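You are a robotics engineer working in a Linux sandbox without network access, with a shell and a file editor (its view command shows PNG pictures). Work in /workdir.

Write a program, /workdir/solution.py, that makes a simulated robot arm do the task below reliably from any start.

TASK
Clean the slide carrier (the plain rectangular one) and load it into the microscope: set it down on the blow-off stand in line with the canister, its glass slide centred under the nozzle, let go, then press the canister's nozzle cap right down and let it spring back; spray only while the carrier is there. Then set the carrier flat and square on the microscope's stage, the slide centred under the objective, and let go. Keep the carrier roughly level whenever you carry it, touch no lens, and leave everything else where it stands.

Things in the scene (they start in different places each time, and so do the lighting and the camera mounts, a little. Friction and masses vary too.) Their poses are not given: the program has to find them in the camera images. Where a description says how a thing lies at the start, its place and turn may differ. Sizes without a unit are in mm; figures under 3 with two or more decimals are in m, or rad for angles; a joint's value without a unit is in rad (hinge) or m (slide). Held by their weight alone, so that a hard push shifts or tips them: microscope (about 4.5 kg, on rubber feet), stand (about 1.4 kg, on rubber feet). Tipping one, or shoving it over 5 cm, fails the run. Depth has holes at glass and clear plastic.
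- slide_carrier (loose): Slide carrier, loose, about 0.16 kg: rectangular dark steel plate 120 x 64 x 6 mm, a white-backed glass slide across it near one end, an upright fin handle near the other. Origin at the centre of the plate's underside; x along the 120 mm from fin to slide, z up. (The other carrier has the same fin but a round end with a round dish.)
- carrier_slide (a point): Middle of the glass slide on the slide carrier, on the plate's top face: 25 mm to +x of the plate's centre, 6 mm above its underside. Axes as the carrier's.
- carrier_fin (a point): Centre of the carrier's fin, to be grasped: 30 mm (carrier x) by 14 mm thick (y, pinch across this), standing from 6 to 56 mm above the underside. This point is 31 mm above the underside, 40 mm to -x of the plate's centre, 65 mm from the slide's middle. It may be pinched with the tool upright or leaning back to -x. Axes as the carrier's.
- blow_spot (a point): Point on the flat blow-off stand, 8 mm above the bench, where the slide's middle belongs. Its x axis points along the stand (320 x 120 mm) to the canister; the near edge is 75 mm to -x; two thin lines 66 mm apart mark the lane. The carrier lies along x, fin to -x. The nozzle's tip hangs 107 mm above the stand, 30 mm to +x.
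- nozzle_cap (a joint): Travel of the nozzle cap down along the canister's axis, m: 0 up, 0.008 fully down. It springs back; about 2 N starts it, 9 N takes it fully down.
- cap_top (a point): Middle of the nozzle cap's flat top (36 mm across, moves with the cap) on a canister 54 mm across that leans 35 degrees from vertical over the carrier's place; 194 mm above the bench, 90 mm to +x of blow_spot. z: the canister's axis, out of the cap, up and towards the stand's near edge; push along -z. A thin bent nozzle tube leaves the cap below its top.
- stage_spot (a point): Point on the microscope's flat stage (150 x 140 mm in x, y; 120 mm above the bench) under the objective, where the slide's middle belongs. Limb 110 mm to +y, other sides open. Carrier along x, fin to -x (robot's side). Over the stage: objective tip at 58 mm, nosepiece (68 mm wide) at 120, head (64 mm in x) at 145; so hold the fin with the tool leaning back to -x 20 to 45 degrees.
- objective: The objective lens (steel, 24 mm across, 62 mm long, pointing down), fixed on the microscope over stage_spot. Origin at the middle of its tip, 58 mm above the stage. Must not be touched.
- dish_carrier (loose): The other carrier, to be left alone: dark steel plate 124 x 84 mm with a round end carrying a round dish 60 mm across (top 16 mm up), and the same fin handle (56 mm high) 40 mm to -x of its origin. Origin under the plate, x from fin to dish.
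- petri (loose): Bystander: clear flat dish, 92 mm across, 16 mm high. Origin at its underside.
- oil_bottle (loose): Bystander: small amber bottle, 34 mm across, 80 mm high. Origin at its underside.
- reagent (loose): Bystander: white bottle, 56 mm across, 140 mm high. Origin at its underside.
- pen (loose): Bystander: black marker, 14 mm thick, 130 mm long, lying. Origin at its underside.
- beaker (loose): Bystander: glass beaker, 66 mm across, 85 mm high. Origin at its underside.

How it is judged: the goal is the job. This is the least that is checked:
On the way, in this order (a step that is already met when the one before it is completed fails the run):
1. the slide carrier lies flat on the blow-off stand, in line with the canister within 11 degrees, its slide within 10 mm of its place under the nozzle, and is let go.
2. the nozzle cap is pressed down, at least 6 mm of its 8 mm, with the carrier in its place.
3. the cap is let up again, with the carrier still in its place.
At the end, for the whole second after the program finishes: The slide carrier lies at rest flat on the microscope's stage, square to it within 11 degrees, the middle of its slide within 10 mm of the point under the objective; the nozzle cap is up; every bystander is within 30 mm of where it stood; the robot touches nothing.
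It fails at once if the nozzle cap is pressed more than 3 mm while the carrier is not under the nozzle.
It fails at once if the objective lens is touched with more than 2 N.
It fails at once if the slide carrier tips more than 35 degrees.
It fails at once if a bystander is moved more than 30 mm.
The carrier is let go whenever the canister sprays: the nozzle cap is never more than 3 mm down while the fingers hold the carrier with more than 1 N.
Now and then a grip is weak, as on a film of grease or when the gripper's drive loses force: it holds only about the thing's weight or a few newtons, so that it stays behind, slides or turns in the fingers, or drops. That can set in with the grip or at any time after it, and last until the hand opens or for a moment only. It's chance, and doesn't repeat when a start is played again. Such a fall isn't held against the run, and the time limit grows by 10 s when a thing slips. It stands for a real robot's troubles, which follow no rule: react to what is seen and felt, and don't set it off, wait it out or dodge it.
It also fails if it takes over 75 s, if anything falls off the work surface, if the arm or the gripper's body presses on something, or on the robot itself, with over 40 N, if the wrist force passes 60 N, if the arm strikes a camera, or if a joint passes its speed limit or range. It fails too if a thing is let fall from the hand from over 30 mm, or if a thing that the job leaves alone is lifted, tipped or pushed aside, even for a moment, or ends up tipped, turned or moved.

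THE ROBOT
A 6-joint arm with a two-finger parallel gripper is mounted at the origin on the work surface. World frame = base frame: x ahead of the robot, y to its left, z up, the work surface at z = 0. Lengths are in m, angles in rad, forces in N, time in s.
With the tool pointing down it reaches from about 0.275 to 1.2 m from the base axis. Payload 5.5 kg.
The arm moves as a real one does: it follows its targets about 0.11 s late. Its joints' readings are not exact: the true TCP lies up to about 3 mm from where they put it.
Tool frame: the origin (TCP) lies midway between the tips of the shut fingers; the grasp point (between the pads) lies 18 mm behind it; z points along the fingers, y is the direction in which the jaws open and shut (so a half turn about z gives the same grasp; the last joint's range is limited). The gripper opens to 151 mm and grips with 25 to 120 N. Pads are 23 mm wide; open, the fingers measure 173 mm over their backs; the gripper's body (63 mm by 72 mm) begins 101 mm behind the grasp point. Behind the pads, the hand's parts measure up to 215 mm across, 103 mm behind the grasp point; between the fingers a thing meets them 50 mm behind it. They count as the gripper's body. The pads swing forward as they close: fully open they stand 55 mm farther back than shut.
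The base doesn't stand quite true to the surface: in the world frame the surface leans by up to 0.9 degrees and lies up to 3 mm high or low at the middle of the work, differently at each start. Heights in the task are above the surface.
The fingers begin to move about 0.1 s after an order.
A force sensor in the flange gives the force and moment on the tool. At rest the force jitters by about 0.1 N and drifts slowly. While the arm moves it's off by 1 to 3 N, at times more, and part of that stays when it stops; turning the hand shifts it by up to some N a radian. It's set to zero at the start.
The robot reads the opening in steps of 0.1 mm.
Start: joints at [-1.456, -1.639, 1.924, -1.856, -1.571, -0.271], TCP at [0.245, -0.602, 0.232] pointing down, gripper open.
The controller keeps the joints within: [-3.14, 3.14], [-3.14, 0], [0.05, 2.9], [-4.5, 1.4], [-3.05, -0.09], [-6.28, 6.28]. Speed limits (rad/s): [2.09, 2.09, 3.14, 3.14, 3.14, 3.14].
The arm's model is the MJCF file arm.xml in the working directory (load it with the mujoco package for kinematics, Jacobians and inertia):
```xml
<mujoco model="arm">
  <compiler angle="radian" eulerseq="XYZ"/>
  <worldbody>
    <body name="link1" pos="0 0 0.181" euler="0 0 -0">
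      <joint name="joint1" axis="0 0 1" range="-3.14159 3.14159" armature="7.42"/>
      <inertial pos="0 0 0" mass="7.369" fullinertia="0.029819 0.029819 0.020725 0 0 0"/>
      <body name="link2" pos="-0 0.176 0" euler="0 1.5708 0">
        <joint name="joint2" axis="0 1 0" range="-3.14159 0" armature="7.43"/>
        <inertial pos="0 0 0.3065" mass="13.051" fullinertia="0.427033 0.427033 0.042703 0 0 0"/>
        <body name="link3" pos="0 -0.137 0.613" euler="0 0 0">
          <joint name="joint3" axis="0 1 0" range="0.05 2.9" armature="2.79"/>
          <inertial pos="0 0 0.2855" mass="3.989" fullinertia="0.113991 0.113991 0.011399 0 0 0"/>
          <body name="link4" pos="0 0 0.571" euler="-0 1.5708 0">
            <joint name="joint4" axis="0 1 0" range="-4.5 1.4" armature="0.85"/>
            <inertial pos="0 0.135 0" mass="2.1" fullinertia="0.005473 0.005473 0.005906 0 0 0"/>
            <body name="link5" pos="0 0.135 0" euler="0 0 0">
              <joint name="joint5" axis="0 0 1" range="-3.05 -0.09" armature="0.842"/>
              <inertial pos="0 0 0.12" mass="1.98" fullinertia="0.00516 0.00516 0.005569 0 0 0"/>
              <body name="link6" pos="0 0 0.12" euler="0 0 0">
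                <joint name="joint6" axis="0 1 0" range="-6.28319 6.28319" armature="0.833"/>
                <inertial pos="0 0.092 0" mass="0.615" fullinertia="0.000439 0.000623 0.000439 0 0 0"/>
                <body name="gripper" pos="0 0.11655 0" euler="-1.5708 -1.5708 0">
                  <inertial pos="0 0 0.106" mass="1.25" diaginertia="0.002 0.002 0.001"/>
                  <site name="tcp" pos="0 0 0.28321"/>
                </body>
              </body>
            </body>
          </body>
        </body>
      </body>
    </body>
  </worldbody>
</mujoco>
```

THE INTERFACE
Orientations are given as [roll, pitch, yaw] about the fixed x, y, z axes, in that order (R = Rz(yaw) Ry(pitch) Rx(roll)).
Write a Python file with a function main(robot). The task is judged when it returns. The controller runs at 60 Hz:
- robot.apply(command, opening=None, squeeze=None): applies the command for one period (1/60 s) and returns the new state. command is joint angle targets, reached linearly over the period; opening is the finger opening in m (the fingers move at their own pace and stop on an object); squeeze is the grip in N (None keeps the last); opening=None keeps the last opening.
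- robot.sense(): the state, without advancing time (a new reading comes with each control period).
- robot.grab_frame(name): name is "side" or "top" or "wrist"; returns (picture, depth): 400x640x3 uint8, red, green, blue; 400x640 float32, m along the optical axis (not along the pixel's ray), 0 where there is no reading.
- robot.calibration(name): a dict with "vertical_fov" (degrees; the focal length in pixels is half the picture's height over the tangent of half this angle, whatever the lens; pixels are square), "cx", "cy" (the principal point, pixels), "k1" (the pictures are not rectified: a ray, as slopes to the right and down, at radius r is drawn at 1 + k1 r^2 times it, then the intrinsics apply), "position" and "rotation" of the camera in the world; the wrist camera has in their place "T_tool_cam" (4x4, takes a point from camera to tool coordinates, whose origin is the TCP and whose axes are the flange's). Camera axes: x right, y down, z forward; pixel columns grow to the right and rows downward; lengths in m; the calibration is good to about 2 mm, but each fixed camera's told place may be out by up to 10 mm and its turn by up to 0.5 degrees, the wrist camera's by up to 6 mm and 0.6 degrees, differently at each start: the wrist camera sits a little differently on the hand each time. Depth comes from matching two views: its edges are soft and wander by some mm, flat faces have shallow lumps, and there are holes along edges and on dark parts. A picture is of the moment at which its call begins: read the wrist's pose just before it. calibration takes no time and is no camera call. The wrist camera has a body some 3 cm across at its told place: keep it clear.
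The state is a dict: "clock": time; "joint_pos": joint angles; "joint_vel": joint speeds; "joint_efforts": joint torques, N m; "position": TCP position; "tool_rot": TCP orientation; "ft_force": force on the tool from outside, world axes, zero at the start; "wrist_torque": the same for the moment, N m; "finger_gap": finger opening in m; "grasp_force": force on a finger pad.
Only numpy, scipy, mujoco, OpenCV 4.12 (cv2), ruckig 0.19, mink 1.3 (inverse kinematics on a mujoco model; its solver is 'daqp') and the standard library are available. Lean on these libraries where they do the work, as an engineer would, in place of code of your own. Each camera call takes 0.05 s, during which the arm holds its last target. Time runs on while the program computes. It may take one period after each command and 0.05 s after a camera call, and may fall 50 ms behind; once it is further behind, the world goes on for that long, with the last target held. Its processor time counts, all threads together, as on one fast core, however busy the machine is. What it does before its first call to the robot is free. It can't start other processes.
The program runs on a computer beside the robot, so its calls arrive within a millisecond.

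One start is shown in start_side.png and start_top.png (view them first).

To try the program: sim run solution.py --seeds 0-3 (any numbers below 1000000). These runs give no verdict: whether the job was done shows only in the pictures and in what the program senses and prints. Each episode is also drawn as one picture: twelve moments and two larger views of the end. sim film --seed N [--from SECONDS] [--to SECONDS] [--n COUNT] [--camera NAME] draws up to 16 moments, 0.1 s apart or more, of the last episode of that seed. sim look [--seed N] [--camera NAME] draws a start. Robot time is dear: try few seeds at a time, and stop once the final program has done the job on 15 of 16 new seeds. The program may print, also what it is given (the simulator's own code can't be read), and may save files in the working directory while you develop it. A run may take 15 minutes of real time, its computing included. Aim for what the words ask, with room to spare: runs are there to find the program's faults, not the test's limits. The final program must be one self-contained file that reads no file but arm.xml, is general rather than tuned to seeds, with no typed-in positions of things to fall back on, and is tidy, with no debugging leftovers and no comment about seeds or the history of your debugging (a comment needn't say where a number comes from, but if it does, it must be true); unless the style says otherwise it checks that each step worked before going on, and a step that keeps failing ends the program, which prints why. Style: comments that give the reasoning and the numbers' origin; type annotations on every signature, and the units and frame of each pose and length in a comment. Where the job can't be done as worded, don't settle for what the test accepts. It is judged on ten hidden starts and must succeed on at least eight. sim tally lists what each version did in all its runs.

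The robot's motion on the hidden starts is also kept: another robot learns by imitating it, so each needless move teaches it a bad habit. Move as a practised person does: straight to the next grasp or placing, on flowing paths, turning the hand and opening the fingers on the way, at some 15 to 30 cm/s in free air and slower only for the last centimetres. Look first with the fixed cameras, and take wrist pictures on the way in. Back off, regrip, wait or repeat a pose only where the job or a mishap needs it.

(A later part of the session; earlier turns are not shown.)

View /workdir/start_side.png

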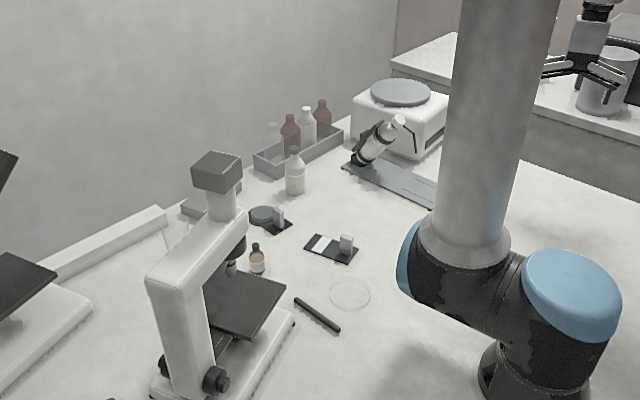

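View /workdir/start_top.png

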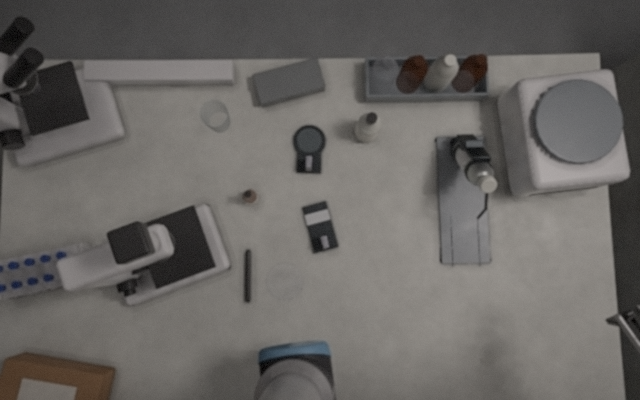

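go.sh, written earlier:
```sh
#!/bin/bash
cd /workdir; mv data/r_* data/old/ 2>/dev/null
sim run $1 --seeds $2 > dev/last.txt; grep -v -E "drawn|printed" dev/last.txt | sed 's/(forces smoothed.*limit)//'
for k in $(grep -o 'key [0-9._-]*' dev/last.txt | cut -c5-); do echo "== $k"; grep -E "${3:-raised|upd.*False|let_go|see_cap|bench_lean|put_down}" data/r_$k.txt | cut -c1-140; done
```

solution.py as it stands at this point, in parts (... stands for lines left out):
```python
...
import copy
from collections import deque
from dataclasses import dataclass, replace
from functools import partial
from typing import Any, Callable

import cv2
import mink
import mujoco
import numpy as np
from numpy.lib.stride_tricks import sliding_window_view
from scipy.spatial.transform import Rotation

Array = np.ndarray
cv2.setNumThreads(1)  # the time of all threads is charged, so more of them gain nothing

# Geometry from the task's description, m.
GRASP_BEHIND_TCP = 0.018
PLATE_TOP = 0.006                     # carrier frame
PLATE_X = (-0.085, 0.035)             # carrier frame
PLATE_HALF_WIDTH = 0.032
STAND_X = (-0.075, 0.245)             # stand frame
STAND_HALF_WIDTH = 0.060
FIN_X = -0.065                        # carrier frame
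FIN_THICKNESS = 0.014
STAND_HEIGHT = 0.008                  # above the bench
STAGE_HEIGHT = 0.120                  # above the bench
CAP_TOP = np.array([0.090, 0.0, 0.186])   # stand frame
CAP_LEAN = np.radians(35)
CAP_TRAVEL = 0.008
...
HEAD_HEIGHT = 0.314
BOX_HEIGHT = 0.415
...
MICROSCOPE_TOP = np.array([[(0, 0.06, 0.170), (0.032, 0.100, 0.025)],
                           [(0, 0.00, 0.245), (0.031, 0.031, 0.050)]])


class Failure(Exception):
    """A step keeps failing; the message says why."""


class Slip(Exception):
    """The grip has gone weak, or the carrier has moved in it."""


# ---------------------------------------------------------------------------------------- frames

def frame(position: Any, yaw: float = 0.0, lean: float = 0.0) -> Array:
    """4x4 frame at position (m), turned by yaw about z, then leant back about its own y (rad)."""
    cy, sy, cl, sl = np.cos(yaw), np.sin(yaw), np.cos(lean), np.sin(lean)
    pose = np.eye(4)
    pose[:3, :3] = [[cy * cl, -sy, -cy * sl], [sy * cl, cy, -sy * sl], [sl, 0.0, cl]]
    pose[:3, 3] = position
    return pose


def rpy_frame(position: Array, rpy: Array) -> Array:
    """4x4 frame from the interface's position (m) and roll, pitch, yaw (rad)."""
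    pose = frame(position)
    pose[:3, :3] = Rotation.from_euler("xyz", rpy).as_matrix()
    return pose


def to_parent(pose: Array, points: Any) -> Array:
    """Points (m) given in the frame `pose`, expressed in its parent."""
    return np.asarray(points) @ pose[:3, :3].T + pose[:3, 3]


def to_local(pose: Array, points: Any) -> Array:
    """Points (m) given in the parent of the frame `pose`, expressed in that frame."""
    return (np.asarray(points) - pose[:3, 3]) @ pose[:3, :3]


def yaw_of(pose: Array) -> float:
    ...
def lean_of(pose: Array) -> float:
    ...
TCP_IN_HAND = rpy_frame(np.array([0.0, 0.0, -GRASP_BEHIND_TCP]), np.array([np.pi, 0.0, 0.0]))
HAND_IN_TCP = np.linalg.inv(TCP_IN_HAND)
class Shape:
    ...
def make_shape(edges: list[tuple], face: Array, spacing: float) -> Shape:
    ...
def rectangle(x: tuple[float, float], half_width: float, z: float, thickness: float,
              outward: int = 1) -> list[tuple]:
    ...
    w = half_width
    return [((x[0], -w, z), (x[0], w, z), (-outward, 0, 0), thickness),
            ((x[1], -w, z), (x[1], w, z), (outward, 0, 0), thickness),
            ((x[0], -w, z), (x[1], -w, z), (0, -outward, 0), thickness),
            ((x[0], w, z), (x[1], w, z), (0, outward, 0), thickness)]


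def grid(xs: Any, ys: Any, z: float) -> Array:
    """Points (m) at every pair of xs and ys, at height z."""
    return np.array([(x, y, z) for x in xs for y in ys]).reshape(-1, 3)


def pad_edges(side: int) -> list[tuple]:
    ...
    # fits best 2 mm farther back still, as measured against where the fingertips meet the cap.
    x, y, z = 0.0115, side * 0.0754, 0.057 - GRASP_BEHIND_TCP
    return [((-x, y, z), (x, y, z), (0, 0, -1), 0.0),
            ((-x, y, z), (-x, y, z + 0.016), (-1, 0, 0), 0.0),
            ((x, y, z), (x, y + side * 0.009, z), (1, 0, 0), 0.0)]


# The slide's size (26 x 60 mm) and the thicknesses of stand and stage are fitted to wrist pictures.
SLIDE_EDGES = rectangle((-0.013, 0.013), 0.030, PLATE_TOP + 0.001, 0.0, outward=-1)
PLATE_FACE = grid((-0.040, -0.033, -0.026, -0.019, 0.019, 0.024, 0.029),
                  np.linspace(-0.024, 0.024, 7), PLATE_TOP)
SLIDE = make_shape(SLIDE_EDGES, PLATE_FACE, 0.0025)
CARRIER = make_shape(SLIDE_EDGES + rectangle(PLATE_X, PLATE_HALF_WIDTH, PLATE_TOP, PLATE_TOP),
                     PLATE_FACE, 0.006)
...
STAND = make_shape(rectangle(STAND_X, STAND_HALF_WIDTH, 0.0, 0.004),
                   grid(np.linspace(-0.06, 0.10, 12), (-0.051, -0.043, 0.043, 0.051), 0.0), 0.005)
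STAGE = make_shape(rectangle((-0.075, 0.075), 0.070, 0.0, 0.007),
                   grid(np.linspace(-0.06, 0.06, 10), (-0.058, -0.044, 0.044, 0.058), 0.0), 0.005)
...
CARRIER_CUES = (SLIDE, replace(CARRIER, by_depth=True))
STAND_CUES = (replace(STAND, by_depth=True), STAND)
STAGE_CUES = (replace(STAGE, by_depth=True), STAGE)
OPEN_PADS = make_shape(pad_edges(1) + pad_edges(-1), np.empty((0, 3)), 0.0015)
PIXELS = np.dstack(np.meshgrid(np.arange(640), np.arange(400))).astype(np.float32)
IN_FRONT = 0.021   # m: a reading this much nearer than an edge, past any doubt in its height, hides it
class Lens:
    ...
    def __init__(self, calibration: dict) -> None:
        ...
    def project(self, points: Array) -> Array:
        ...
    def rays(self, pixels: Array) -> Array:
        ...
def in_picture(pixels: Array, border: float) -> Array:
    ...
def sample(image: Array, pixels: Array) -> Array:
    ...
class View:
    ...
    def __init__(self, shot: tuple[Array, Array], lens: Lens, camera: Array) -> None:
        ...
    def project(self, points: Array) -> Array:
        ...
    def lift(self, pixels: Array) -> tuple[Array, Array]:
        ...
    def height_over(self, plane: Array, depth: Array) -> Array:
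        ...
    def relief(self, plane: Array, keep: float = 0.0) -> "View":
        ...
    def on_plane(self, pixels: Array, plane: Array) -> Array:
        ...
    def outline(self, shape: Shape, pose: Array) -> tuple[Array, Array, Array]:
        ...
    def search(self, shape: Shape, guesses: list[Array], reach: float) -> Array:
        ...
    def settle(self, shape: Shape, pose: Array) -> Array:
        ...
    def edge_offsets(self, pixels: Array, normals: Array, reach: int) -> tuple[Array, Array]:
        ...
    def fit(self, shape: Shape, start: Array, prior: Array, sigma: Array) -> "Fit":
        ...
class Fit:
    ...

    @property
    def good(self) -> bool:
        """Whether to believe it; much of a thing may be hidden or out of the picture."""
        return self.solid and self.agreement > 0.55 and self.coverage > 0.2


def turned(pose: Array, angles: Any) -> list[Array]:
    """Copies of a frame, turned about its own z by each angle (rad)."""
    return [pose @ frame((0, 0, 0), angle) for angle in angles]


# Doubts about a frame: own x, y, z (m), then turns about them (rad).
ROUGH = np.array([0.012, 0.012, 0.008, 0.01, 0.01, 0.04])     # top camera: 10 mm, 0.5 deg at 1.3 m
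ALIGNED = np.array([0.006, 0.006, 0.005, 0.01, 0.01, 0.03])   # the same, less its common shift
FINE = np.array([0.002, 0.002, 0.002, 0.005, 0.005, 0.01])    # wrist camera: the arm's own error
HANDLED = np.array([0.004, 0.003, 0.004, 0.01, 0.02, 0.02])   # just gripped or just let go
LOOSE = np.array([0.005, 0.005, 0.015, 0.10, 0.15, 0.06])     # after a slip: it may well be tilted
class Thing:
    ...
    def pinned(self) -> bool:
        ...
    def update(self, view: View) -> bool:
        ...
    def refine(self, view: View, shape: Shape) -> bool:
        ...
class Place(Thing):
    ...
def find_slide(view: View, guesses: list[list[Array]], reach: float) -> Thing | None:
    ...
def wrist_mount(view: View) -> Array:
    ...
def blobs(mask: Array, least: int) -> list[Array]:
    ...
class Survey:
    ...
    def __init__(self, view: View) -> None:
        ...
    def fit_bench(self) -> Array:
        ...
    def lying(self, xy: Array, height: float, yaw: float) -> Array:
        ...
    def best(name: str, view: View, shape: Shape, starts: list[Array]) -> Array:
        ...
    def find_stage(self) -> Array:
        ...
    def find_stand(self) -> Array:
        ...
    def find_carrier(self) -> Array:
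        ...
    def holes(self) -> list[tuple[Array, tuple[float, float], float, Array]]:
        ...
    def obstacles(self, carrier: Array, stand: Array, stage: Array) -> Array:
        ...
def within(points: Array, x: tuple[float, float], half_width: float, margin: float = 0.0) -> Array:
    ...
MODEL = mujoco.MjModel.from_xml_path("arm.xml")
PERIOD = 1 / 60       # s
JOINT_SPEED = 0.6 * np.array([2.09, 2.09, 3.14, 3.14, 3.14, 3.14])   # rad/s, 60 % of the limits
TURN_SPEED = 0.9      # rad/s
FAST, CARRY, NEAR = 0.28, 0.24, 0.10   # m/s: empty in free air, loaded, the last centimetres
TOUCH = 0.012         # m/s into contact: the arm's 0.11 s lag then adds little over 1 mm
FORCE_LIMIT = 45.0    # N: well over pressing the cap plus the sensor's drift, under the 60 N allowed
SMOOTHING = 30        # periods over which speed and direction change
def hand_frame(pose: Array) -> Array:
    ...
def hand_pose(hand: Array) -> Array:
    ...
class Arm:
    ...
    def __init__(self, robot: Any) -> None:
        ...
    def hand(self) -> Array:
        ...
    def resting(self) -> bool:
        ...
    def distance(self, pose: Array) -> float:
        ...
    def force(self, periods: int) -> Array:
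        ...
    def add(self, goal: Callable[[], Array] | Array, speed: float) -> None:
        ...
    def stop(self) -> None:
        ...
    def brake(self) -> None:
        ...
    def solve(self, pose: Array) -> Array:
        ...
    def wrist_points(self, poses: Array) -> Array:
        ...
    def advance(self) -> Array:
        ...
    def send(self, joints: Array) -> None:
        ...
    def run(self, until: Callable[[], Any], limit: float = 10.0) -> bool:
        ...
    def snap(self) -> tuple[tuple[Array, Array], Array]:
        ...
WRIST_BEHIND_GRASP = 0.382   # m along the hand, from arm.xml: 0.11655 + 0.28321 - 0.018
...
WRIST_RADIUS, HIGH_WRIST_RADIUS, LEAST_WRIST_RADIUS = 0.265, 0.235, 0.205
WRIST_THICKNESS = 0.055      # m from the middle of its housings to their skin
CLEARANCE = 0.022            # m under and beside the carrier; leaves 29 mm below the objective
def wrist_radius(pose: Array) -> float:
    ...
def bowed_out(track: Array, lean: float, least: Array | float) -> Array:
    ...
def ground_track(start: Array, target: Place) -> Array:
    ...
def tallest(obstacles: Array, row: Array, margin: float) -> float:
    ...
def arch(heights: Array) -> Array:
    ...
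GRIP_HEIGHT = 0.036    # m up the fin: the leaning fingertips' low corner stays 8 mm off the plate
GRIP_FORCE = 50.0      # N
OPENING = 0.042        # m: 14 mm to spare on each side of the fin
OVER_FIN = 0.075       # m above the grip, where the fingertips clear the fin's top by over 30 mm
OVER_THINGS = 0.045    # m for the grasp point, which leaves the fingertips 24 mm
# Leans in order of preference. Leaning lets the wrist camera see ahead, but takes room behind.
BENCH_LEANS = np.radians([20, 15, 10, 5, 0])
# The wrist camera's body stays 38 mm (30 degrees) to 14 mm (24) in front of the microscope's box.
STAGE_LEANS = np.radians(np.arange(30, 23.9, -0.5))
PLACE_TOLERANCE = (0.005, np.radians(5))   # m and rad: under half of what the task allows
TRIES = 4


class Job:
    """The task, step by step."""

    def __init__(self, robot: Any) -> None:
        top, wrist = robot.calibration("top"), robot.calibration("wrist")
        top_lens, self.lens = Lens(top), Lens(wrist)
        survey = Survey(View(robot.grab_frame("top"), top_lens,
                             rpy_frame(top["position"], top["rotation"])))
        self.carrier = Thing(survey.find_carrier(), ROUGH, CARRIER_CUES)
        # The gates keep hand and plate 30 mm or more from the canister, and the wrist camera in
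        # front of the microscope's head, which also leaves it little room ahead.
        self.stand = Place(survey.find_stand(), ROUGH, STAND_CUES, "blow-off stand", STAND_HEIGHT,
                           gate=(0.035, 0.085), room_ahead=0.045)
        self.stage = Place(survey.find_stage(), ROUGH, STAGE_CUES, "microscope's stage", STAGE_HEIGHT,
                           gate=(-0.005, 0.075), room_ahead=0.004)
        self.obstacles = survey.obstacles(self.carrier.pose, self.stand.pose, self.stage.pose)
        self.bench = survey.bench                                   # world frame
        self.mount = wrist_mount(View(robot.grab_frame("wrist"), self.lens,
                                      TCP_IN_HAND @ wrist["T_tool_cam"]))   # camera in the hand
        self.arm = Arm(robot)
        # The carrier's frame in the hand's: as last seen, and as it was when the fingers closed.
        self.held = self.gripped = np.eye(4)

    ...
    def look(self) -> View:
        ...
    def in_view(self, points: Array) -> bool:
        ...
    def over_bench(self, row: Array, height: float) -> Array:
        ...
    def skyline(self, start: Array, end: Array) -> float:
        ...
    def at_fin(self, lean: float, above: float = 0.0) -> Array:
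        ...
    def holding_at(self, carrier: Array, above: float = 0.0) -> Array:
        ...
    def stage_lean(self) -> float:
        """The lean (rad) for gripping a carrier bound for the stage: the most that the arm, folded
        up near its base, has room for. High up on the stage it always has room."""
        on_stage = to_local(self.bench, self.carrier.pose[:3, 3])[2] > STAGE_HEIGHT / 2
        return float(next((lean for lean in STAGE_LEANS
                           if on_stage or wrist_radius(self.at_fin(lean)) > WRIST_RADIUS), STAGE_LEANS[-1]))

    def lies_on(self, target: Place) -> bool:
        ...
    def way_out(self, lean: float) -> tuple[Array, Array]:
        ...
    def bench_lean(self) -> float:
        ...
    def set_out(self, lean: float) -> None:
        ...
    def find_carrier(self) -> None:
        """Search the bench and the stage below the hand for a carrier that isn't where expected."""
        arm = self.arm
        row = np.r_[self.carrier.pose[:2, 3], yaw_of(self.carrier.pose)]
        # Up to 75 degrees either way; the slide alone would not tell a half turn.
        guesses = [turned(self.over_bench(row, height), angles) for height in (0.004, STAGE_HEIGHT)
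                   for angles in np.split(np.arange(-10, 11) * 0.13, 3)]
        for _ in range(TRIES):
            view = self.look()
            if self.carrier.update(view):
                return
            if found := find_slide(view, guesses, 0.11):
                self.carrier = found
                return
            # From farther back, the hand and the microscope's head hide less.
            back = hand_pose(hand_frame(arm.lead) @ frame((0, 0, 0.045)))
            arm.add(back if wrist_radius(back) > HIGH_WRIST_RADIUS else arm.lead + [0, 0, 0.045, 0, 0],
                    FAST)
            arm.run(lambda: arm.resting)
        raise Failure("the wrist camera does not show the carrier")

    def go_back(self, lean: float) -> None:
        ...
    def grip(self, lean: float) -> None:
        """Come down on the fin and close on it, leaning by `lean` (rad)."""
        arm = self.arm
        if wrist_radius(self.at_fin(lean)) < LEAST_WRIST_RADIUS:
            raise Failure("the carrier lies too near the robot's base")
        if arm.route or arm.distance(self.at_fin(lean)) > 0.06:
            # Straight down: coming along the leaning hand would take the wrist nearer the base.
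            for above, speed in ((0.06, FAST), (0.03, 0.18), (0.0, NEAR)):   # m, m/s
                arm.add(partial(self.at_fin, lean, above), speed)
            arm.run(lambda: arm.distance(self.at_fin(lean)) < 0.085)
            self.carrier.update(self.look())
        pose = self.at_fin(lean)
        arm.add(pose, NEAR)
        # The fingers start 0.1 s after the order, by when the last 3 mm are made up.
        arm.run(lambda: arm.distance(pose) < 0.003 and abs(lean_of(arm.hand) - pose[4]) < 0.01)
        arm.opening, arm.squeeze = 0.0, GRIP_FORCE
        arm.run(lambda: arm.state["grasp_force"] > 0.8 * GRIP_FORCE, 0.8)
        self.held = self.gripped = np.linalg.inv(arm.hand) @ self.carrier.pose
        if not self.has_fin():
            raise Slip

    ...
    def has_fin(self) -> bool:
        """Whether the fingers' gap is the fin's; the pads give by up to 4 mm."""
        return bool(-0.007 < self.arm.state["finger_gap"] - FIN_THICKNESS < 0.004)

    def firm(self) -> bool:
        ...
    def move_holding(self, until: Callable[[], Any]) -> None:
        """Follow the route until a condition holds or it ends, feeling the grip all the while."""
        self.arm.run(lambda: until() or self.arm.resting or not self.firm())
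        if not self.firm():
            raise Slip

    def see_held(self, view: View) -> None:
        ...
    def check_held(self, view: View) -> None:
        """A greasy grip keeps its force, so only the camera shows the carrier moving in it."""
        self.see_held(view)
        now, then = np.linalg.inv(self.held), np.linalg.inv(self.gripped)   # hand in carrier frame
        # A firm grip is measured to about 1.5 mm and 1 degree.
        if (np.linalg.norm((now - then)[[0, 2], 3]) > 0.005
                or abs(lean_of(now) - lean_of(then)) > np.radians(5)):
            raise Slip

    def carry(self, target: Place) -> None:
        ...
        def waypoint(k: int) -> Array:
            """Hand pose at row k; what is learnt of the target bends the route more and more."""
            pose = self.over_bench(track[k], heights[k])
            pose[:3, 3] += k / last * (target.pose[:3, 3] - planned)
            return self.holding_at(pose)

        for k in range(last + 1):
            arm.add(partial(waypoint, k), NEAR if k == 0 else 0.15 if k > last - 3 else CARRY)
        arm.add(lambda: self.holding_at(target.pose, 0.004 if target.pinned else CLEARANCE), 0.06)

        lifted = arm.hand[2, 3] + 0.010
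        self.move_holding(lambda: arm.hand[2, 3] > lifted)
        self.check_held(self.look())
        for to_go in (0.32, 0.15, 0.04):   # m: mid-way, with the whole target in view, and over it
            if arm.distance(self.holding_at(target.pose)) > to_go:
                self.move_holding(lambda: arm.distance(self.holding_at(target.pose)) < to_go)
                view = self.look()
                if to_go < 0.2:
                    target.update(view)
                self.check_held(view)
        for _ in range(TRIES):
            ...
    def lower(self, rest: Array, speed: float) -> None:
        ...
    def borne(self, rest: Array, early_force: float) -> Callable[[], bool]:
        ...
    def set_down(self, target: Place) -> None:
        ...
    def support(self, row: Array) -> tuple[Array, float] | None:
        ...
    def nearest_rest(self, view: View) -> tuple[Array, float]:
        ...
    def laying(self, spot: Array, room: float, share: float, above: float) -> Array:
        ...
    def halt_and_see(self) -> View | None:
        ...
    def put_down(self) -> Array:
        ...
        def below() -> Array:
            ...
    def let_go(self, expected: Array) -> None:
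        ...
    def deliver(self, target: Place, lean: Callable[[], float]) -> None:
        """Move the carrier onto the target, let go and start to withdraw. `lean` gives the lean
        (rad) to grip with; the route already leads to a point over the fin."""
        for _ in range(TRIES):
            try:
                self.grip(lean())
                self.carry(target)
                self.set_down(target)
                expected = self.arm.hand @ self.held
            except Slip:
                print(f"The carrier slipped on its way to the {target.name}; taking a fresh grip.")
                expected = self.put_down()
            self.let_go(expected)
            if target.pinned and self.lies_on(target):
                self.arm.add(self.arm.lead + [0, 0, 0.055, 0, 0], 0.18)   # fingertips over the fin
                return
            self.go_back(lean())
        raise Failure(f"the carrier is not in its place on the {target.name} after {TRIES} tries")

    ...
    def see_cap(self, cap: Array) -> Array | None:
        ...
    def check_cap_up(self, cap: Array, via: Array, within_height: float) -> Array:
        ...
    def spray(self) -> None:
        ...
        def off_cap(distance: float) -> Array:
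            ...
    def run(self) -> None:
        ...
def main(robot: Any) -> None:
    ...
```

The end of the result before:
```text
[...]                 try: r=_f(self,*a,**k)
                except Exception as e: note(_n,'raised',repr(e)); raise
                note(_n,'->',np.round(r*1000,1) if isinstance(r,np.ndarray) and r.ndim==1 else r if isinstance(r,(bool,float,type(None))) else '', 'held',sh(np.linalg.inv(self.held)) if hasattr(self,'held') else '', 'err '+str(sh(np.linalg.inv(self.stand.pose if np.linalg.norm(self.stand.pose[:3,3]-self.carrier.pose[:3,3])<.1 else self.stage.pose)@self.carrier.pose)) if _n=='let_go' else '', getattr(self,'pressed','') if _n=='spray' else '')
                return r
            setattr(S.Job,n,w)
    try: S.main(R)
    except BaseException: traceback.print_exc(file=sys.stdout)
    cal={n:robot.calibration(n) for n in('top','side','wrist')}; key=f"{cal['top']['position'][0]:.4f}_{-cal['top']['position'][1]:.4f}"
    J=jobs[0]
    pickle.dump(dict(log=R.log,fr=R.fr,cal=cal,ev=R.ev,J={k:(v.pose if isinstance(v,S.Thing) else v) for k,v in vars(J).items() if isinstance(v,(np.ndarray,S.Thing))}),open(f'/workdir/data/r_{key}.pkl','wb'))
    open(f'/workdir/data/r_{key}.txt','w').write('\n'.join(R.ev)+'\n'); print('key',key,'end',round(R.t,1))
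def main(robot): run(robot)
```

```bash
cd /workdir && cp solution.py dev/before_tidy.py && cat > dev/t9.py <<'EOF'
exec(open('/workdir/dev/ed.py').read())
rep("# The wrist camera's body stays 38 mm (30 degrees) to 14 mm (24) in front of the microscope's box.",
    "# The wrist camera's body stays some 37 mm (30 degrees) to 13 mm (24) short of the microscope's box.")
rep("""        # The gates keep hand and plate 30 mm or more from the canister, and the wrist camera in
        # front of the microscope's head, which also leaves it little room ahead.""",
"""        # The gates keep hand and plate clear of the canister, and the wrist camera in front of
        # the microscope's head, which also leaves it little room ahead.""")
rep("# The slide's size (26 x 60 mm) and the thicknesses of stand and stage are fitted to wrist pictures.",
    "# The slide's size (26 x 60 mm) and the thicknesses of stand and stage agree with wrist pictures.")
rep("the pads give by up to 4 mm.","the pads give by 2 to 5 mm.")
rep("# m and rad: under half of what the task allows","# m and rad: about half of what the task allows")
rep("A greasy grip keeps its force, so only the camera shows the carrier moving in it.",
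    "A greasy grip may keep its force; then only the camera shows the carrier moving in it.")
rep("from numpy.lib.stride_tricks import sliding_window_view\n","from numpy.lib.stride_tricks import sliding_window_view\nfrom numpy.typing import ArrayLike\n")
for a in ("def frame(position: Any","def to_parent(pose: Array, points: Any","def to_local(pose: Array, points: Any","def turned(pose: Array, angles: Any"):
    rep(a,a.replace("Any","ArrayLike"))
rep("def grid(xs: Any, ys: Any,","def grid(xs: ArrayLike, ys: ArrayLike,")
save()
EOF
python dev/t9.py && python -m pyflakes solution.py 2>&1 | head; awk 'length>104{print FILENAME":"FNR": "length}' solution.py; python - <<'EOF'
import ast
t=ast.parse(open('/workdir/solution.py').read())
for n in ast.walk(t):
    if isinstance(n,ast.FunctionDef):
        if n.returns is None or any(a.annotation is None and a.arg!='self' for a in n.args.args): print('unannotated',n.name)
EOF
grep -n -i -E "seed|debug|TODO" solution.py; sim tally | tail -30
```

```text
solution.py:280: 107
solution.py:292: 106
solution.py:507: 105
solution.py:696: 106
solution.py:832: 106
solution.py:863: 108
solution.py:1027: 105
solution.py:1071: 106
solution.py:1102: 105
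version 1, dev/cap.py: 12 runs, on seeds 0-11; peak wrist force 0 N, highest fall 0 mm, largest shift of a thing to be left alone 0 mm
version 2, dev/ex.py: 2 runs, on seeds 0-1; peak wrist force 4 N, highest fall 0 mm, largest shift of a thing to be left alone 0 mm
version 3, dev/wrap.py: 8 runs, on seeds 0-7; peak wrist force 47 N, highest fall 0 mm, largest shift of a thing to be left alone 0 mm
version 4, dev/wrap.py: 6 runs, on seeds 3,101,106,108,122,127; peak wrist force 16 N, highest fall 0 mm, largest shift of a thing to be left alone 0 mm
version 5, dev/inj.py: 6 runs, on seeds 101,106,108,122,127; peak wrist force 33 N, highest fall 18 mm, largest shift of a thing to be left alone 0 mm
version 6, dev/inj.py: 3 runs, on seeds 3,106,108; peak wrist force 17 N, highest fall 10 mm, largest shift of a thing to be left alone 0 mm
version 7, dev/inj.py: 7 runs, on seeds 106,108,127; peak wrist force 60 N, highest fall 43 mm, largest shift of a thing to be left alone 0 mm
The program as it stands hasn't run.
```

```bash
cd /workdir && awk 'length>100{print FNR": "$0}' solution.py
```

```text
181: IN_FRONT = 0.021   # m: a reading this much nearer than an edge, past any doubt in its height, hides it
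241:         """A depth image (m) turned into heights (m) above the xy plane of the world frame `plane`."""
247:         above the xy plane of the world frame `plane`, glass is white. `keep` mixes the picture in."""
280:         slope *= self.height_over(guesses[0], self.nearest)[::2, ::2] < shape.points[:, 2].max() + IN_FRONT
292:             scores = np.einsum("nk,knij->ij", normals[inside].astype(np.float32), windows[:, row, column])
428:     gate: tuple[float, float]   # own frame, m: at this y to either side, be no farther in than this x
500:         """The stage's world frame: it lies under the camera box, whence the head runs to the limb."""
507:                 guess = self.lying(centre, STAGE_HEIGHT, np.arctan2(-arm[:, 0].mean(), arm[:, 1].mean()))
521:                 guess = self.lying(cap - CAP_TOP[0] * axis, STAND_HEIGHT, np.arctan2(axis[1], axis[0]))
585: FORCE_LIMIT = 45.0    # N: well over pressing the cap plus the sensor's drift, under the 60 N allowed
616:         # Each leg: a function giving its goal (a hand pose) from the latest estimates, and its speed.
696:             self.lead, joints, left = self.lead + part * share * gap, joints + part * change, left - takes
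779:         steps = 1 + np.argmax((heights[here + 1:] - heights[here]) / np.arange(1, len(heights) - here))
780:         profile[here:here + steps + 1] = np.linspace(heights[here], heights[here + steps], steps + 1)
813:         self.stage = Place(survey.find_stage(), ROUGH, STAGE_CUES, "microscope's stage", STAGE_HEIGHT,
832:         return bool(in_picture(self.lens.project(to_local(self.arm.hand @ self.mount, points)), 20).all())
841:         rows = np.linspace(start, end, 2 + int(np.linalg.norm((end - start)[:2]) / 0.04))[:, [0, 1, 3]]
843:         return max(self.over_bench(row, tallest(self.obstacles, row, CLEARANCE))[2, 3] for row in rows)
863:                            if on_stage or wrist_radius(self.at_fin(lean)) > WRIST_RADIUS), STAGE_LEANS[-1]))
903:         """Head for a point over the fin with a lean (rad), measuring stand and carrier on the way."""
945:             arm.add(back if wrist_radius(back) > HIGH_WRIST_RADIUS else arm.lead + [0, 0, 0.045, 0, 0],
1019:         """Lift the carrier and take it, level and no higher than need be, to just over the target."""
1022:         least = [min(wrist_radius(pose), HIGH_WRIST_RADIUS if pose[2] > STAGE_HEIGHT else WRIST_RADIUS)
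1027:         ground = np.array([tallest(self.obstacles, row, min(CLEARANCE, 0.004 + 0.006 * min(k, last - k)))
1068:         That takes 4 N more than now, just over the sensor's error, or `early_force` (N) higher up."""
1071:         return lambda: arm.force(2)[2] - free > (4.0 if arm.hand[2, 3] < rest[2] + 0.004 else early_force)
1088:             if place.pinned and -0.02 < x < 0.005 and abs(y) < 0.03:   # m: well on it, and not far in
1102:         options += [(place.pose, place.room_ahead) for place in (self.stand, self.stage) if place.pinned]
1120:         position = (min(PLATE_X[1] - nose[0], x + room), 0, max(above - nose[2], GRIP_HEIGHT - 0.002))
1163:             across = self.laying(spot, room, 1.0, self.skyline(arm.lead, hover) - spot[2, 3] + 0.012)
1221:         core = points[(np.hypot(points[:, 0], points[:, 1]) < 0.012) & (np.abs(points[:, 2]) < 0.014)]
1240:         """Press the cap right down with the shut fingertips, along its axis, and let it up again."""
1252:         arm.run(lambda: to_local(self.carrier.pose, arm.hand[:3, 3])[2] > 0.085)   # clear of the fin
```

```bash
cd /workdir && cat > dev/t10.py <<'EOF'
exec(open('/workdir/dev/ed.py').read())
rep("IN_FRONT = 0.021   # m: a reading this much nearer than an edge, past any doubt in its height, hides it",
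    "IN_FRONT = 0.021   # m: a reading this much nearer than an edge is something else, hiding it")
rep("""        slope *= self.height_over(guesses[0], self.nearest)[::2, ::2] < shape.points[:, 2].max() + IN_FRONT
""","""        heights = self.height_over(guesses[0], self.nearest)[::2, ::2]
        slope *= heights < shape.points[:, 2].max() + IN_FRONT
""")
rep("""np.einsum("nk,knij->ij", normals[inside].astype(np.float32), windows[:, row, column])""",
"""np.einsum("nk,knij->ij", normals[inside].astype(np.float32),
                               windows[:, row, column])""")
rep("""                guess = self.lying(centre, STAGE_HEIGHT, np.arctan2(-arm[:, 0].mean(), arm[:, 1].mean()))
""","""                yaw = np.arctan2(-arm[:, 0].mean(), arm[:, 1].mean())
                guess = self.lying(centre, STAGE_HEIGHT, yaw)
""")
rep("""                guess = self.lying(cap - CAP_TOP[0] * axis, STAND_HEIGHT, np.arctan2(axis[1], axis[0]))
""","""                yaw = np.arctan2(axis[1], axis[0])
                guess = self.lying(cap - CAP_TOP[0] * axis, STAND_HEIGHT, yaw)
""")
rep("""            self.lead, joints, left = self.lead + part * share * gap, joints + part * change, left - takes
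""","""            self.lead, joints = self.lead + part * share * gap, joints + part * change
            left -= takes
""")
rep("""        return bool(in_picture(self.lens.project(to_local(self.arm.hand @ self.mount, points)), 20).all())
""","""        pixels = self.lens.project(to_local(self.arm.hand @ self.mount, points))
        return bool(in_picture(pixels, 20).all())
""")
rep("""        return float(next((lean for lean in STAGE_LEANS
                           if on_stage or wrist_radius(self.at_fin(lean)) > WRIST_RADIUS), STAGE_LEANS[-1]))
""","""        roomy = (lean for lean in STAGE_LEANS
                 if on_stage or wrist_radius(self.at_fin(lean)) > WRIST_RADIUS)
        return float(next(roomy, STAGE_LEANS[-1]))
""")
rep("""        ground = np.array([tallest(self.obstacles, row, min(CLEARANCE, 0.004 + 0.006 * min(k, last - k)))
                           for k, row in enumerate(track)])
""","""        margins = [min(CLEARANCE, 0.004 + 0.006 * min(k, last - k)) for k in range(last + 1)]
        ground = np.array([tallest(self.obstacles, *each) for each in zip(track, margins)])
""")
rep("""        return lambda: arm.force(2)[2] - free > (4.0 if arm.hand[2, 3] < rest[2] + 0.004 else early_force)
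""","""        return lambda: (arm.force(2)[2] - free
                        > (4.0 if arm.hand[2, 3] < rest[2] + 0.004 else early_force))
""")
rep("""        options += [(place.pose, place.room_ahead) for place in (self.stand, self.stage) if place.pinned]
""","""        options += [(place.pose, place.room_ahead)
                    for place in (self.stand, self.stage) if place.pinned]
""")
save()
EOF
python dev/t10.py && python -c "import solution" && rm -rf __pycache__ && md5sum solution.py && sim run solution.py --seeds 200-203
```

```text
8cec7fd0ad4e2a5504b964ced2276d71  solution.py
seed 200: ran (18.86 s, 0.11 s of it while the program computed)
  peaks (forces smoothed over 0.04 s; joint_speed as a share of its limit): {'wrist_N': 15.74, 'joint_speed': 0.47}
  printed:
    The carrier is cleaned and lies under the objective.
seed 201: ran (18.41 s, 0.26 s of it while the program computed)
  peaks (forces smoothed over 0.04 s; joint_speed as a share of its limit): {'wrist_N': 14.74, 'joint_speed': 0.48}
  printed:
    The carrier is cleaned and lies under the objective.
seed 202: ran (18.24 s, 0.12 s of it while the program computed)
  peaks (forces smoothed over 0.04 s; joint_speed as a share of its limit): {'wrist_N': 13.98, 'joint_speed': 0.54}
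  printed:
    The carrier is cleaned and lies under the objective.
seed 203: ran (23.0 s, 0.1 s of it while the program computed)
  peaks (forces smoothed over 0.04 s; joint_speed as a share of its limit): {'wrist_N': 15.94, 'joint_speed': 0.64}
  printed:
    The carrier slipped on its way to the blow-off stand; taking a fresh grip.
    The carrier slipped on its way to the blow-off stand; taking a fresh grip.
    The carrier slipped on its way to the blow-off stand; taking a fresh grip.
    The carrier is cleaned and lies under the objective.
seed 200 drawn, picture: /workdir/pics/film_48_200.png
seed 201 drawn, picture: /workdir/pics/film_48_201.png
seed 202 drawn, picture: /workdir/pics/film_48_202.png
seed 203 drawn, picture: /workdir/pics/film_48_203.png
4 run
```

View /workdir/pics/film_48_203.png

View /workdir/pics/film_48_200.png

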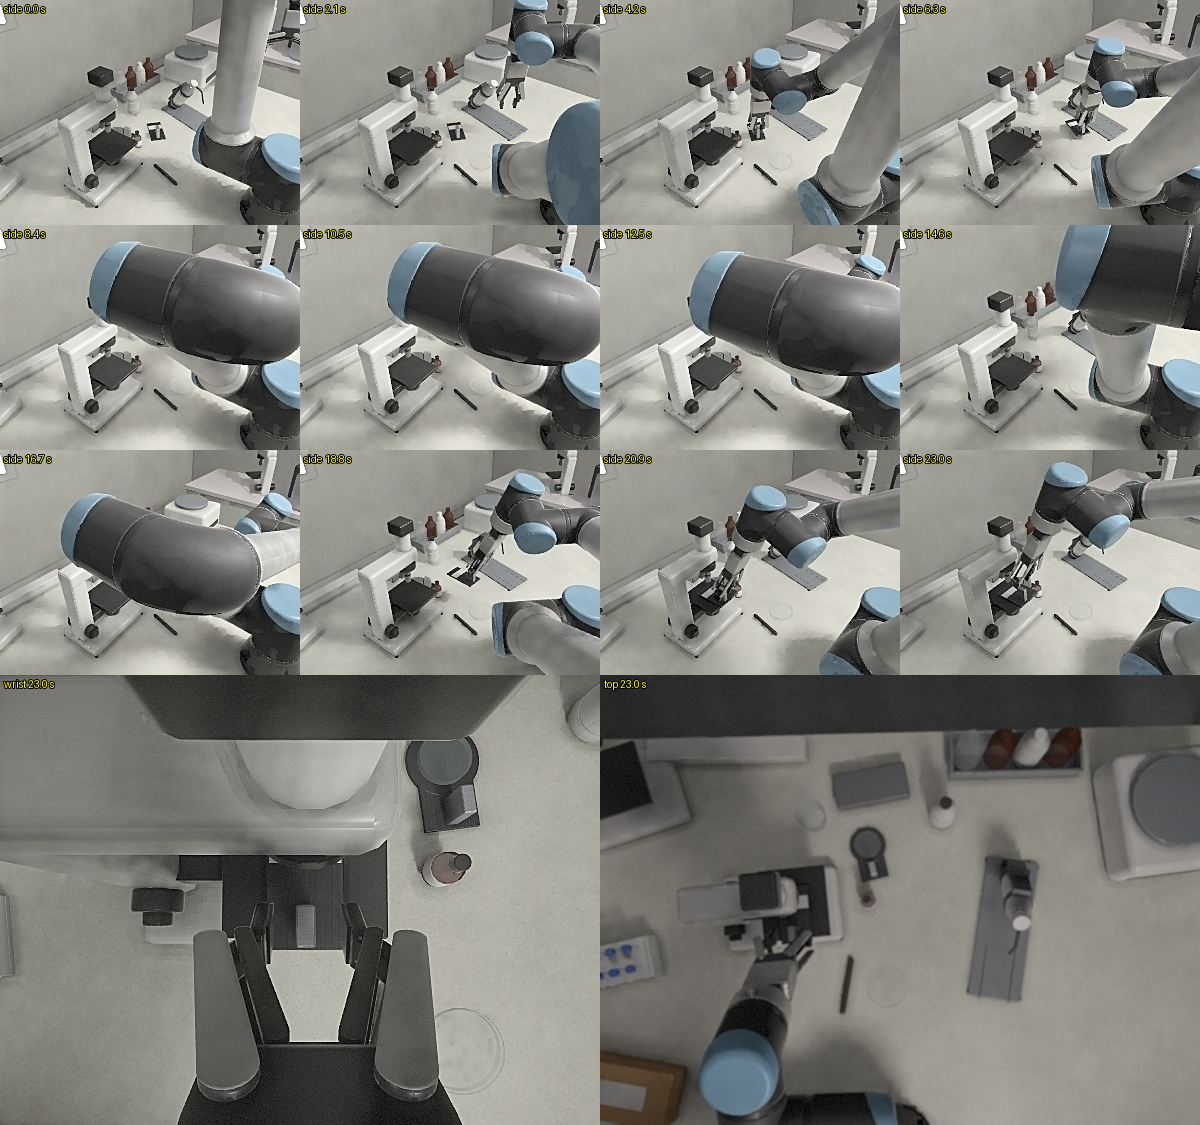

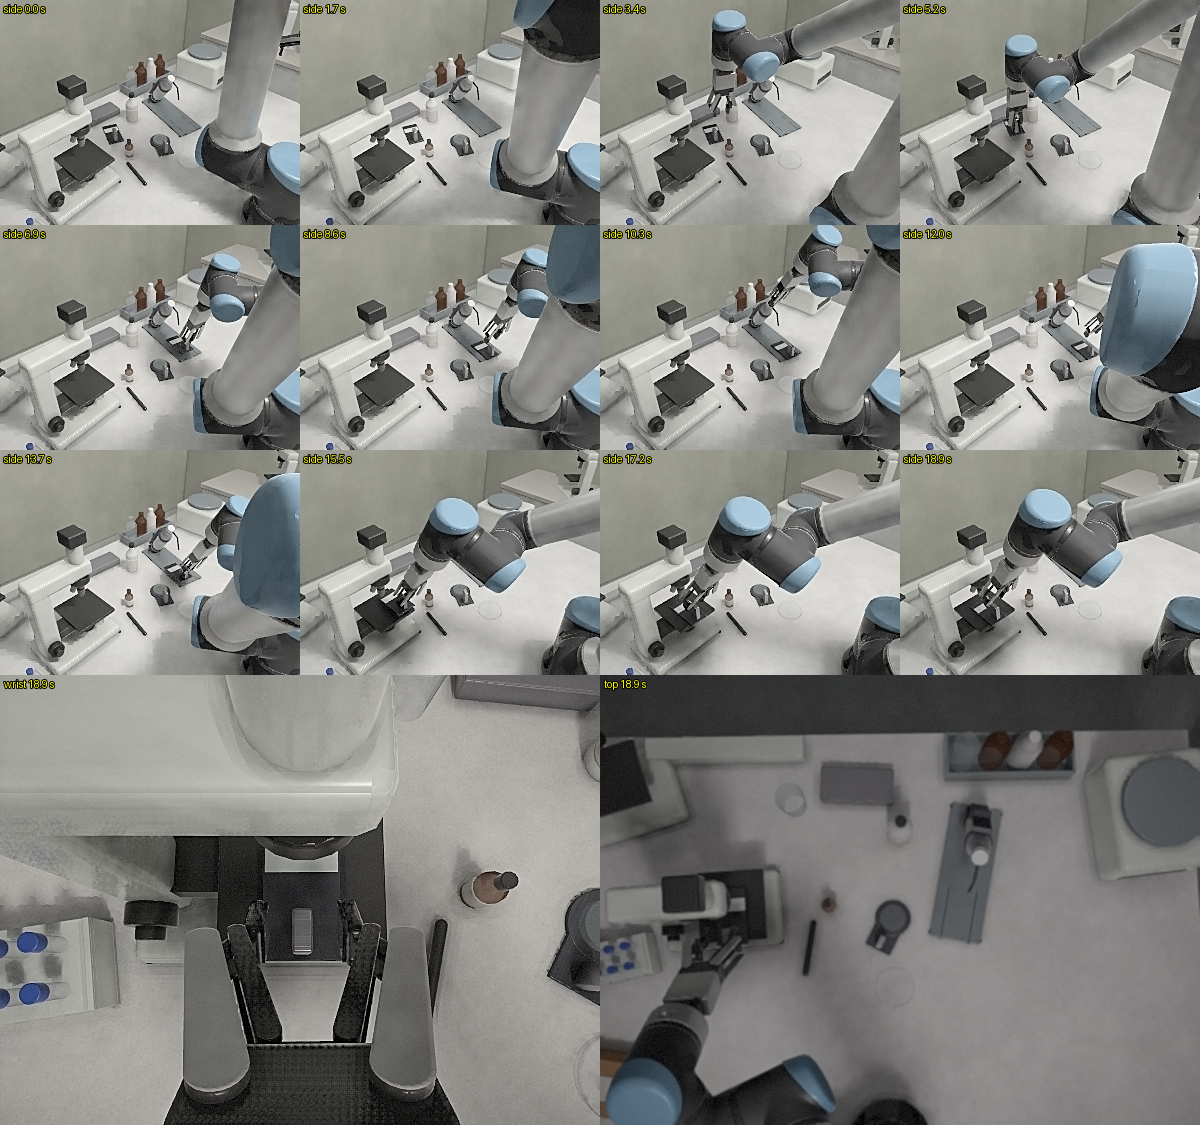

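```bash
cd /workdir && sim film --seed 203 --from 6.5 --to 13 --n 16 --camera wrist; sim tally | tail -2
```

```text
picture: /workdir/pics/part_3_203.png
version 7, dev/inj.py: 7 runs, on seeds 106,108,127; peak wrist force 60 N, highest fall 43 mm, largest shift of a thing to be left alone 0 mm
version 8, solution.py as it stands: 4 runs, on seeds 200-203; peak wrist force 16 N, highest fall 4 mm, largest shift of a thing to be left alone 0 mm
```

View /workdir/pics/part_3_203.png

```bash
cd /workdir && dev/go.sh dev/wrap.py 203 '.'
```

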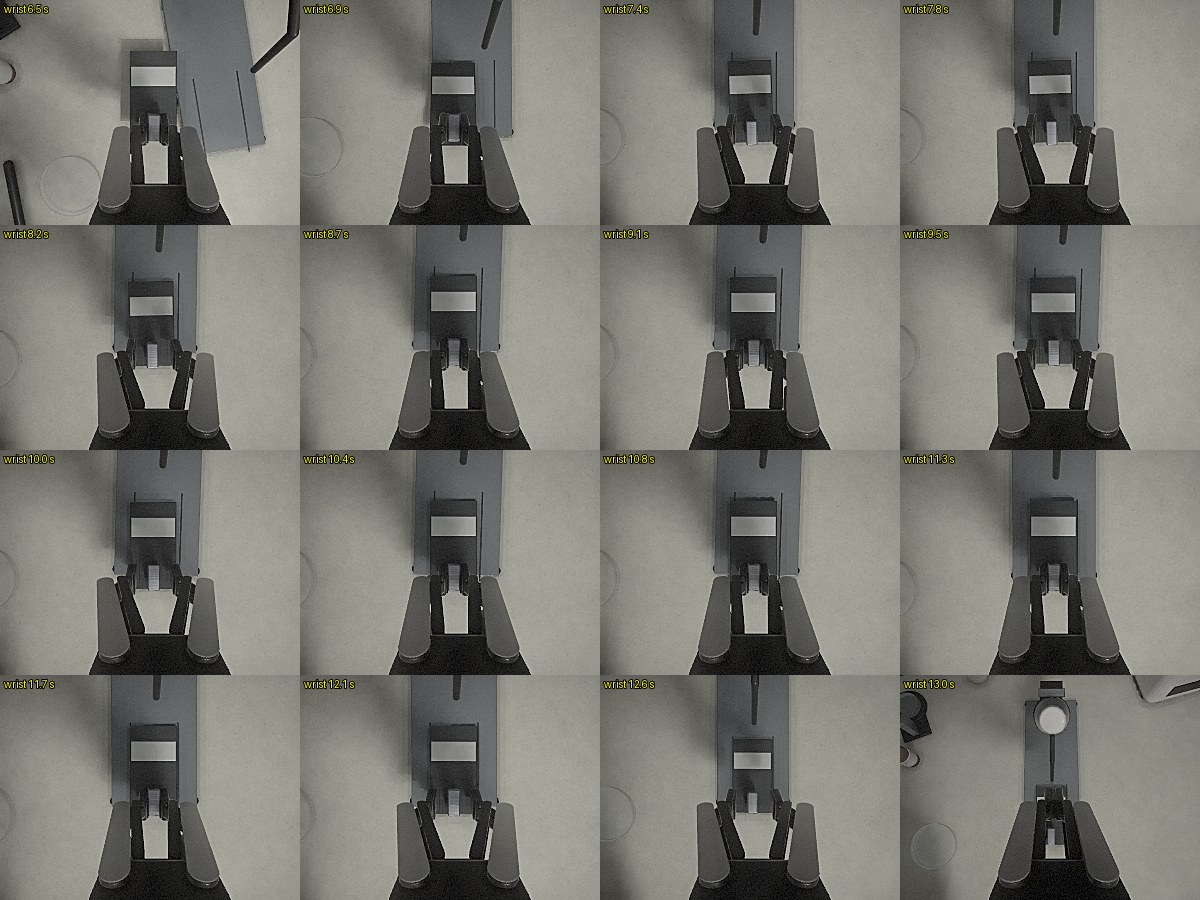

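```text
seed 203: ran (17.63 s, 0.08 s of it while the program computed)
  peaks : {'wrist_N': 15.7, 'joint_speed': 0.64}
    The carrier is cleaned and lies under the objective.
    key 0.4524_0.0133 end 16.3
1 run
== 0.4524_0.0133
 0.00 __init__ -> None held [0.0, 0.0, 0.0, -0.0, 0.0]  
 0.00 bench_lean -> 0.3490658503988659 held [0.0, 0.0, 0.0, -0.0, 0.0]  
 1.60   upd blow-of True [397.9, -250.8, 14.3, -11.0, 0.5] [(0.99, 0.48)] True
 2.55   upd carrier True [574.1, -98.2, 6.8, -39.7, 0.6] [(1.0, 1.0)] True
 2.55 set_out -> None held [0.0, 0.0, 0.0, -0.0, 0.0]  
 2.90   upd carrier True [574.1, -97.0, 6.4, -39.8, 0.6] [(1.0, 1.0)] True
 3.87 grip -> None held [-64.9, -0.0, 36.1, -0.0, 20.0]  
 4.33   upd carrier True [572.9, -96.7, 17.5, -39.8, 0.6] [(1.0, 1.0)] True
 4.33 see_held -> None held [-63.9, 0.1, 37.2, 0.1, 19.7]  
 5.03   upd blow-of True [395.4, -247.9, 13.4, -11.0, 0.6] [(0.96, 0.53)] True
 5.03   upd carrier True [482.4, -153.6, 36.4, -24.4, -0.6] [(1.0, 1.0)] True
 5.03 see_held -> None held [-64.0, -0.0, 37.0, 0.1, 20.0]  
 5.57   upd blow-of True [395.4, -248.3, 13.3, -10.6, 0.5] [(0.83, 0.23)] True
 5.57   upd carrier True [412.2, -224.2, 35.4, -11.4, 0.1] [(1.0, 1.0)] True
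 5.57 see_held -> None held [-63.9, 0.1, 37.2, 0.0, 19.7]  
 5.57 carry -> None held [-63.9, 0.1, 37.2, 0.0, 19.7]  
 6.38 set_down -> None held [-63.9, 0.1, 37.2, 0.0, 19.7]  
 6.60   upd carrier True [395.1, -248.4, 13.3, -10.9, 0.3] [(1.0, 1.0)] True
 6.60 find_carrier -> None held [-63.9, 0.1, 37.2, 0.0, 19.7]  
 6.60 let_go -> None held [-63.9, 0.1, 37.2, 0.0, 19.7] err [-0.3, -0.1, 0.0, -0.3, -0.3] 
 6.60 lies_on -> True held [-63.9, 0.1, 37.2, 0.0, 19.7]  
 6.60 deliver -> None held [-63.9, 0.1, 37.2, 0.0, 19.7]  
 7.62 see_cap -> [-1.4  0.2 -0.5] held [-63.9, 0.1, 37.2, 0.0, 19.7]  
 7.62 check_cap_up ->  held [-63.9, 0.1, 37.2, 0.0, 19.7]  
10.57 see_cap -> [ 0.6  0.5 -0.4] held [-63.9, 0.1, 37.2, 0.0, 19.7]  
10.57 check_cap_up ->  held [-63.9, 0.1, 37.2, 0.0, 19.7]  
10.57 spray -> None held [-63.9, 0.1, 37.2, 0.0, 19.7]  
10.95   upd carrier True [394.8, -247.6, 13.3, -10.8, 0.3] [(1.0, 1.0)] True
11.82 grip -> None held [-64.9, -0.1, 36.1, 0.0, 25.0]  
12.28   upd carrier True [396.6, -246.7, 24.8, -10.8, 0.2] [(1.0, 1.0)] True
12.28 see_held -> None held [-65.9, 0.3, 36.7, 0.0, 24.9]  
13.00   upd carrier True [461.7, -124.5, 84.1, -5.8, -0.2] [(1.0, 1.0)] True
13.00 see_held -> None held [-66.0, 0.3, 36.6, 0.1, 25.0]  
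13.77   upd microsc True [543.1, 190.9, 123.9, 4.0, 0.3] [(0.86, 0.56)] True
13.77   upd carrier True [495.7, 51.1, 142.9, 0.4, -0.2] [(1.0, 1.0)] True
13.77 see_held -> None held [-66.1, 0.3, 36.7, 0.1, 25.1]  
14.30   upd microsc True [542.4, 192.8, 123.6, 4.1, 0.4] [(0.68, 0.34)] True
14.30   upd carrier True [533.9, 164.2, 146.9, 4.1, 0.3] [(1.0, 0.72)] True
14.30 see_held -> None held [-65.8, 0.1, 36.4, 0.0, 24.8]  
14.30 carry -> None held [-65.8, 0.1, 36.4, 0.0, 24.8]  
15.15 set_down -> None held [-65.8, 0.1, 36.4, 0.0, 24.8]  
15.37   upd carrier True [542.6, 193.0, 123.6, 4.1, 0.5] [(1.0, 0.21)] True
15.37 find_carrier -> None held [-65.8, 0.1, 36.4, 0.0, 24.8]  
15.37 let_go -> None held [-65.8, 0.1, 36.4, 0.0, 24.8] err [0.2, 0.2, 0.1, 0.0, 0.1] 
15.37 lies_on -> True held [-65.8, 0.1, 36.4, 0.0, 24.8]  
15.37 deliver -> None held [-65.8, 0.1, 36.4, 0.0, 24.8]  
16.33 run -> None held [-65.8, 0.1, 36.4, 0.0, 24.8]
```

```bash
cd /workdir && cat > dev/t11.py <<'EOF'
exec(open('/workdir/dev/ed.py').read())
rep('''"""The grip has gone weak, or the carrier has moved in it."""''','''"""The grip has gone weak, or the carrier has moved in it; the message says which."""''')
rep("""TRIES = 4
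""","""TRIES = 4              # at a look or a press
GRIPS = 7              # for one move: slips can come several in a row, and each costs only seconds
""")
rep("""        if not self.has_fin():
            raise Slip
""","""        if not self.has_fin():
            raise Slip("the fingers missed the fin")
""")
rep("""        if not self.firm():
            raise Slip
""","""        if not self.firm():
            raise Slip(f"the grip fell to {self.arm.state['grasp_force']:.0f} N")
""")
rep("""> np.radians(5)):
            raise Slip
""","""> np.radians(5)):
            raise Slip("the carrier moved in the fingers")
""")
rep("""        for _ in range(TRIES):
            try:""","""        for _ in range(GRIPS):
            try:""")
rep("""            except Slip:
                print(f"The carrier slipped on its way to the {target.name}; taking a fresh grip.")""",
"""            except Slip as slip:
                print(f"Slip at {self.arm.state['clock']:.1f} s, bound for the {target.name}: {slip}.")""")
rep("after {TRIES} tries","after {GRIPS} tries")
save()
EOF
python dev/t11.py && python -c "import solution" && rm -rf __pycache__ && md5sum solution.py && sim run solution.py --seeds 204-207
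```

```text
20396cb9f2c1985e35079bf40c00b492  solution.py
seed 204: ran (17.22 s, 0.09 s of it while the program computed)
  peaks (forces smoothed over 0.04 s; joint_speed as a share of its limit): {'wrist_N': 15.9, 'joint_speed': 0.5}
  printed:
    The carrier is cleaned and lies under the objective.
seed 205: ran (18.74 s, 0.21 s of it while the program computed)
  peaks (forces smoothed over 0.04 s; joint_speed as a share of its limit): {'wrist_N': 13.36, 'joint_speed': 0.56}
  printed:
    The carrier is cleaned and lies under the objective.
seed 206: ran (17.88 s, 0.13 s of it while the program computed)
  peaks (forces smoothed over 0.04 s; joint_speed as a share of its limit): {'wrist_N': 14.75, 'joint_speed': 0.56}
  printed:
    The carrier is cleaned and lies under the objective.
seed 207: ran (20.37 s, 0.17 s of it while the program computed)
  peaks (forces smoothed over 0.04 s; joint_speed as a share of its limit): {'wrist_N': 13.13, 'joint_speed': 0.52}
  printed:
    Slip at 12.6 s, bound for the microscope's stage: the grip fell to 30 N.
    The carrier is cleaned and lies under the objective.
seed 204 drawn, picture: /workdir/pics/film_53_204.png
seed 205 drawn, picture: /workdir/pics/film_53_205.png
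seed 206 drawn, picture: /workdir/pics/film_53_206.png
seed 207 drawn, picture: /workdir/pics/film_53_207.png
4 run
```

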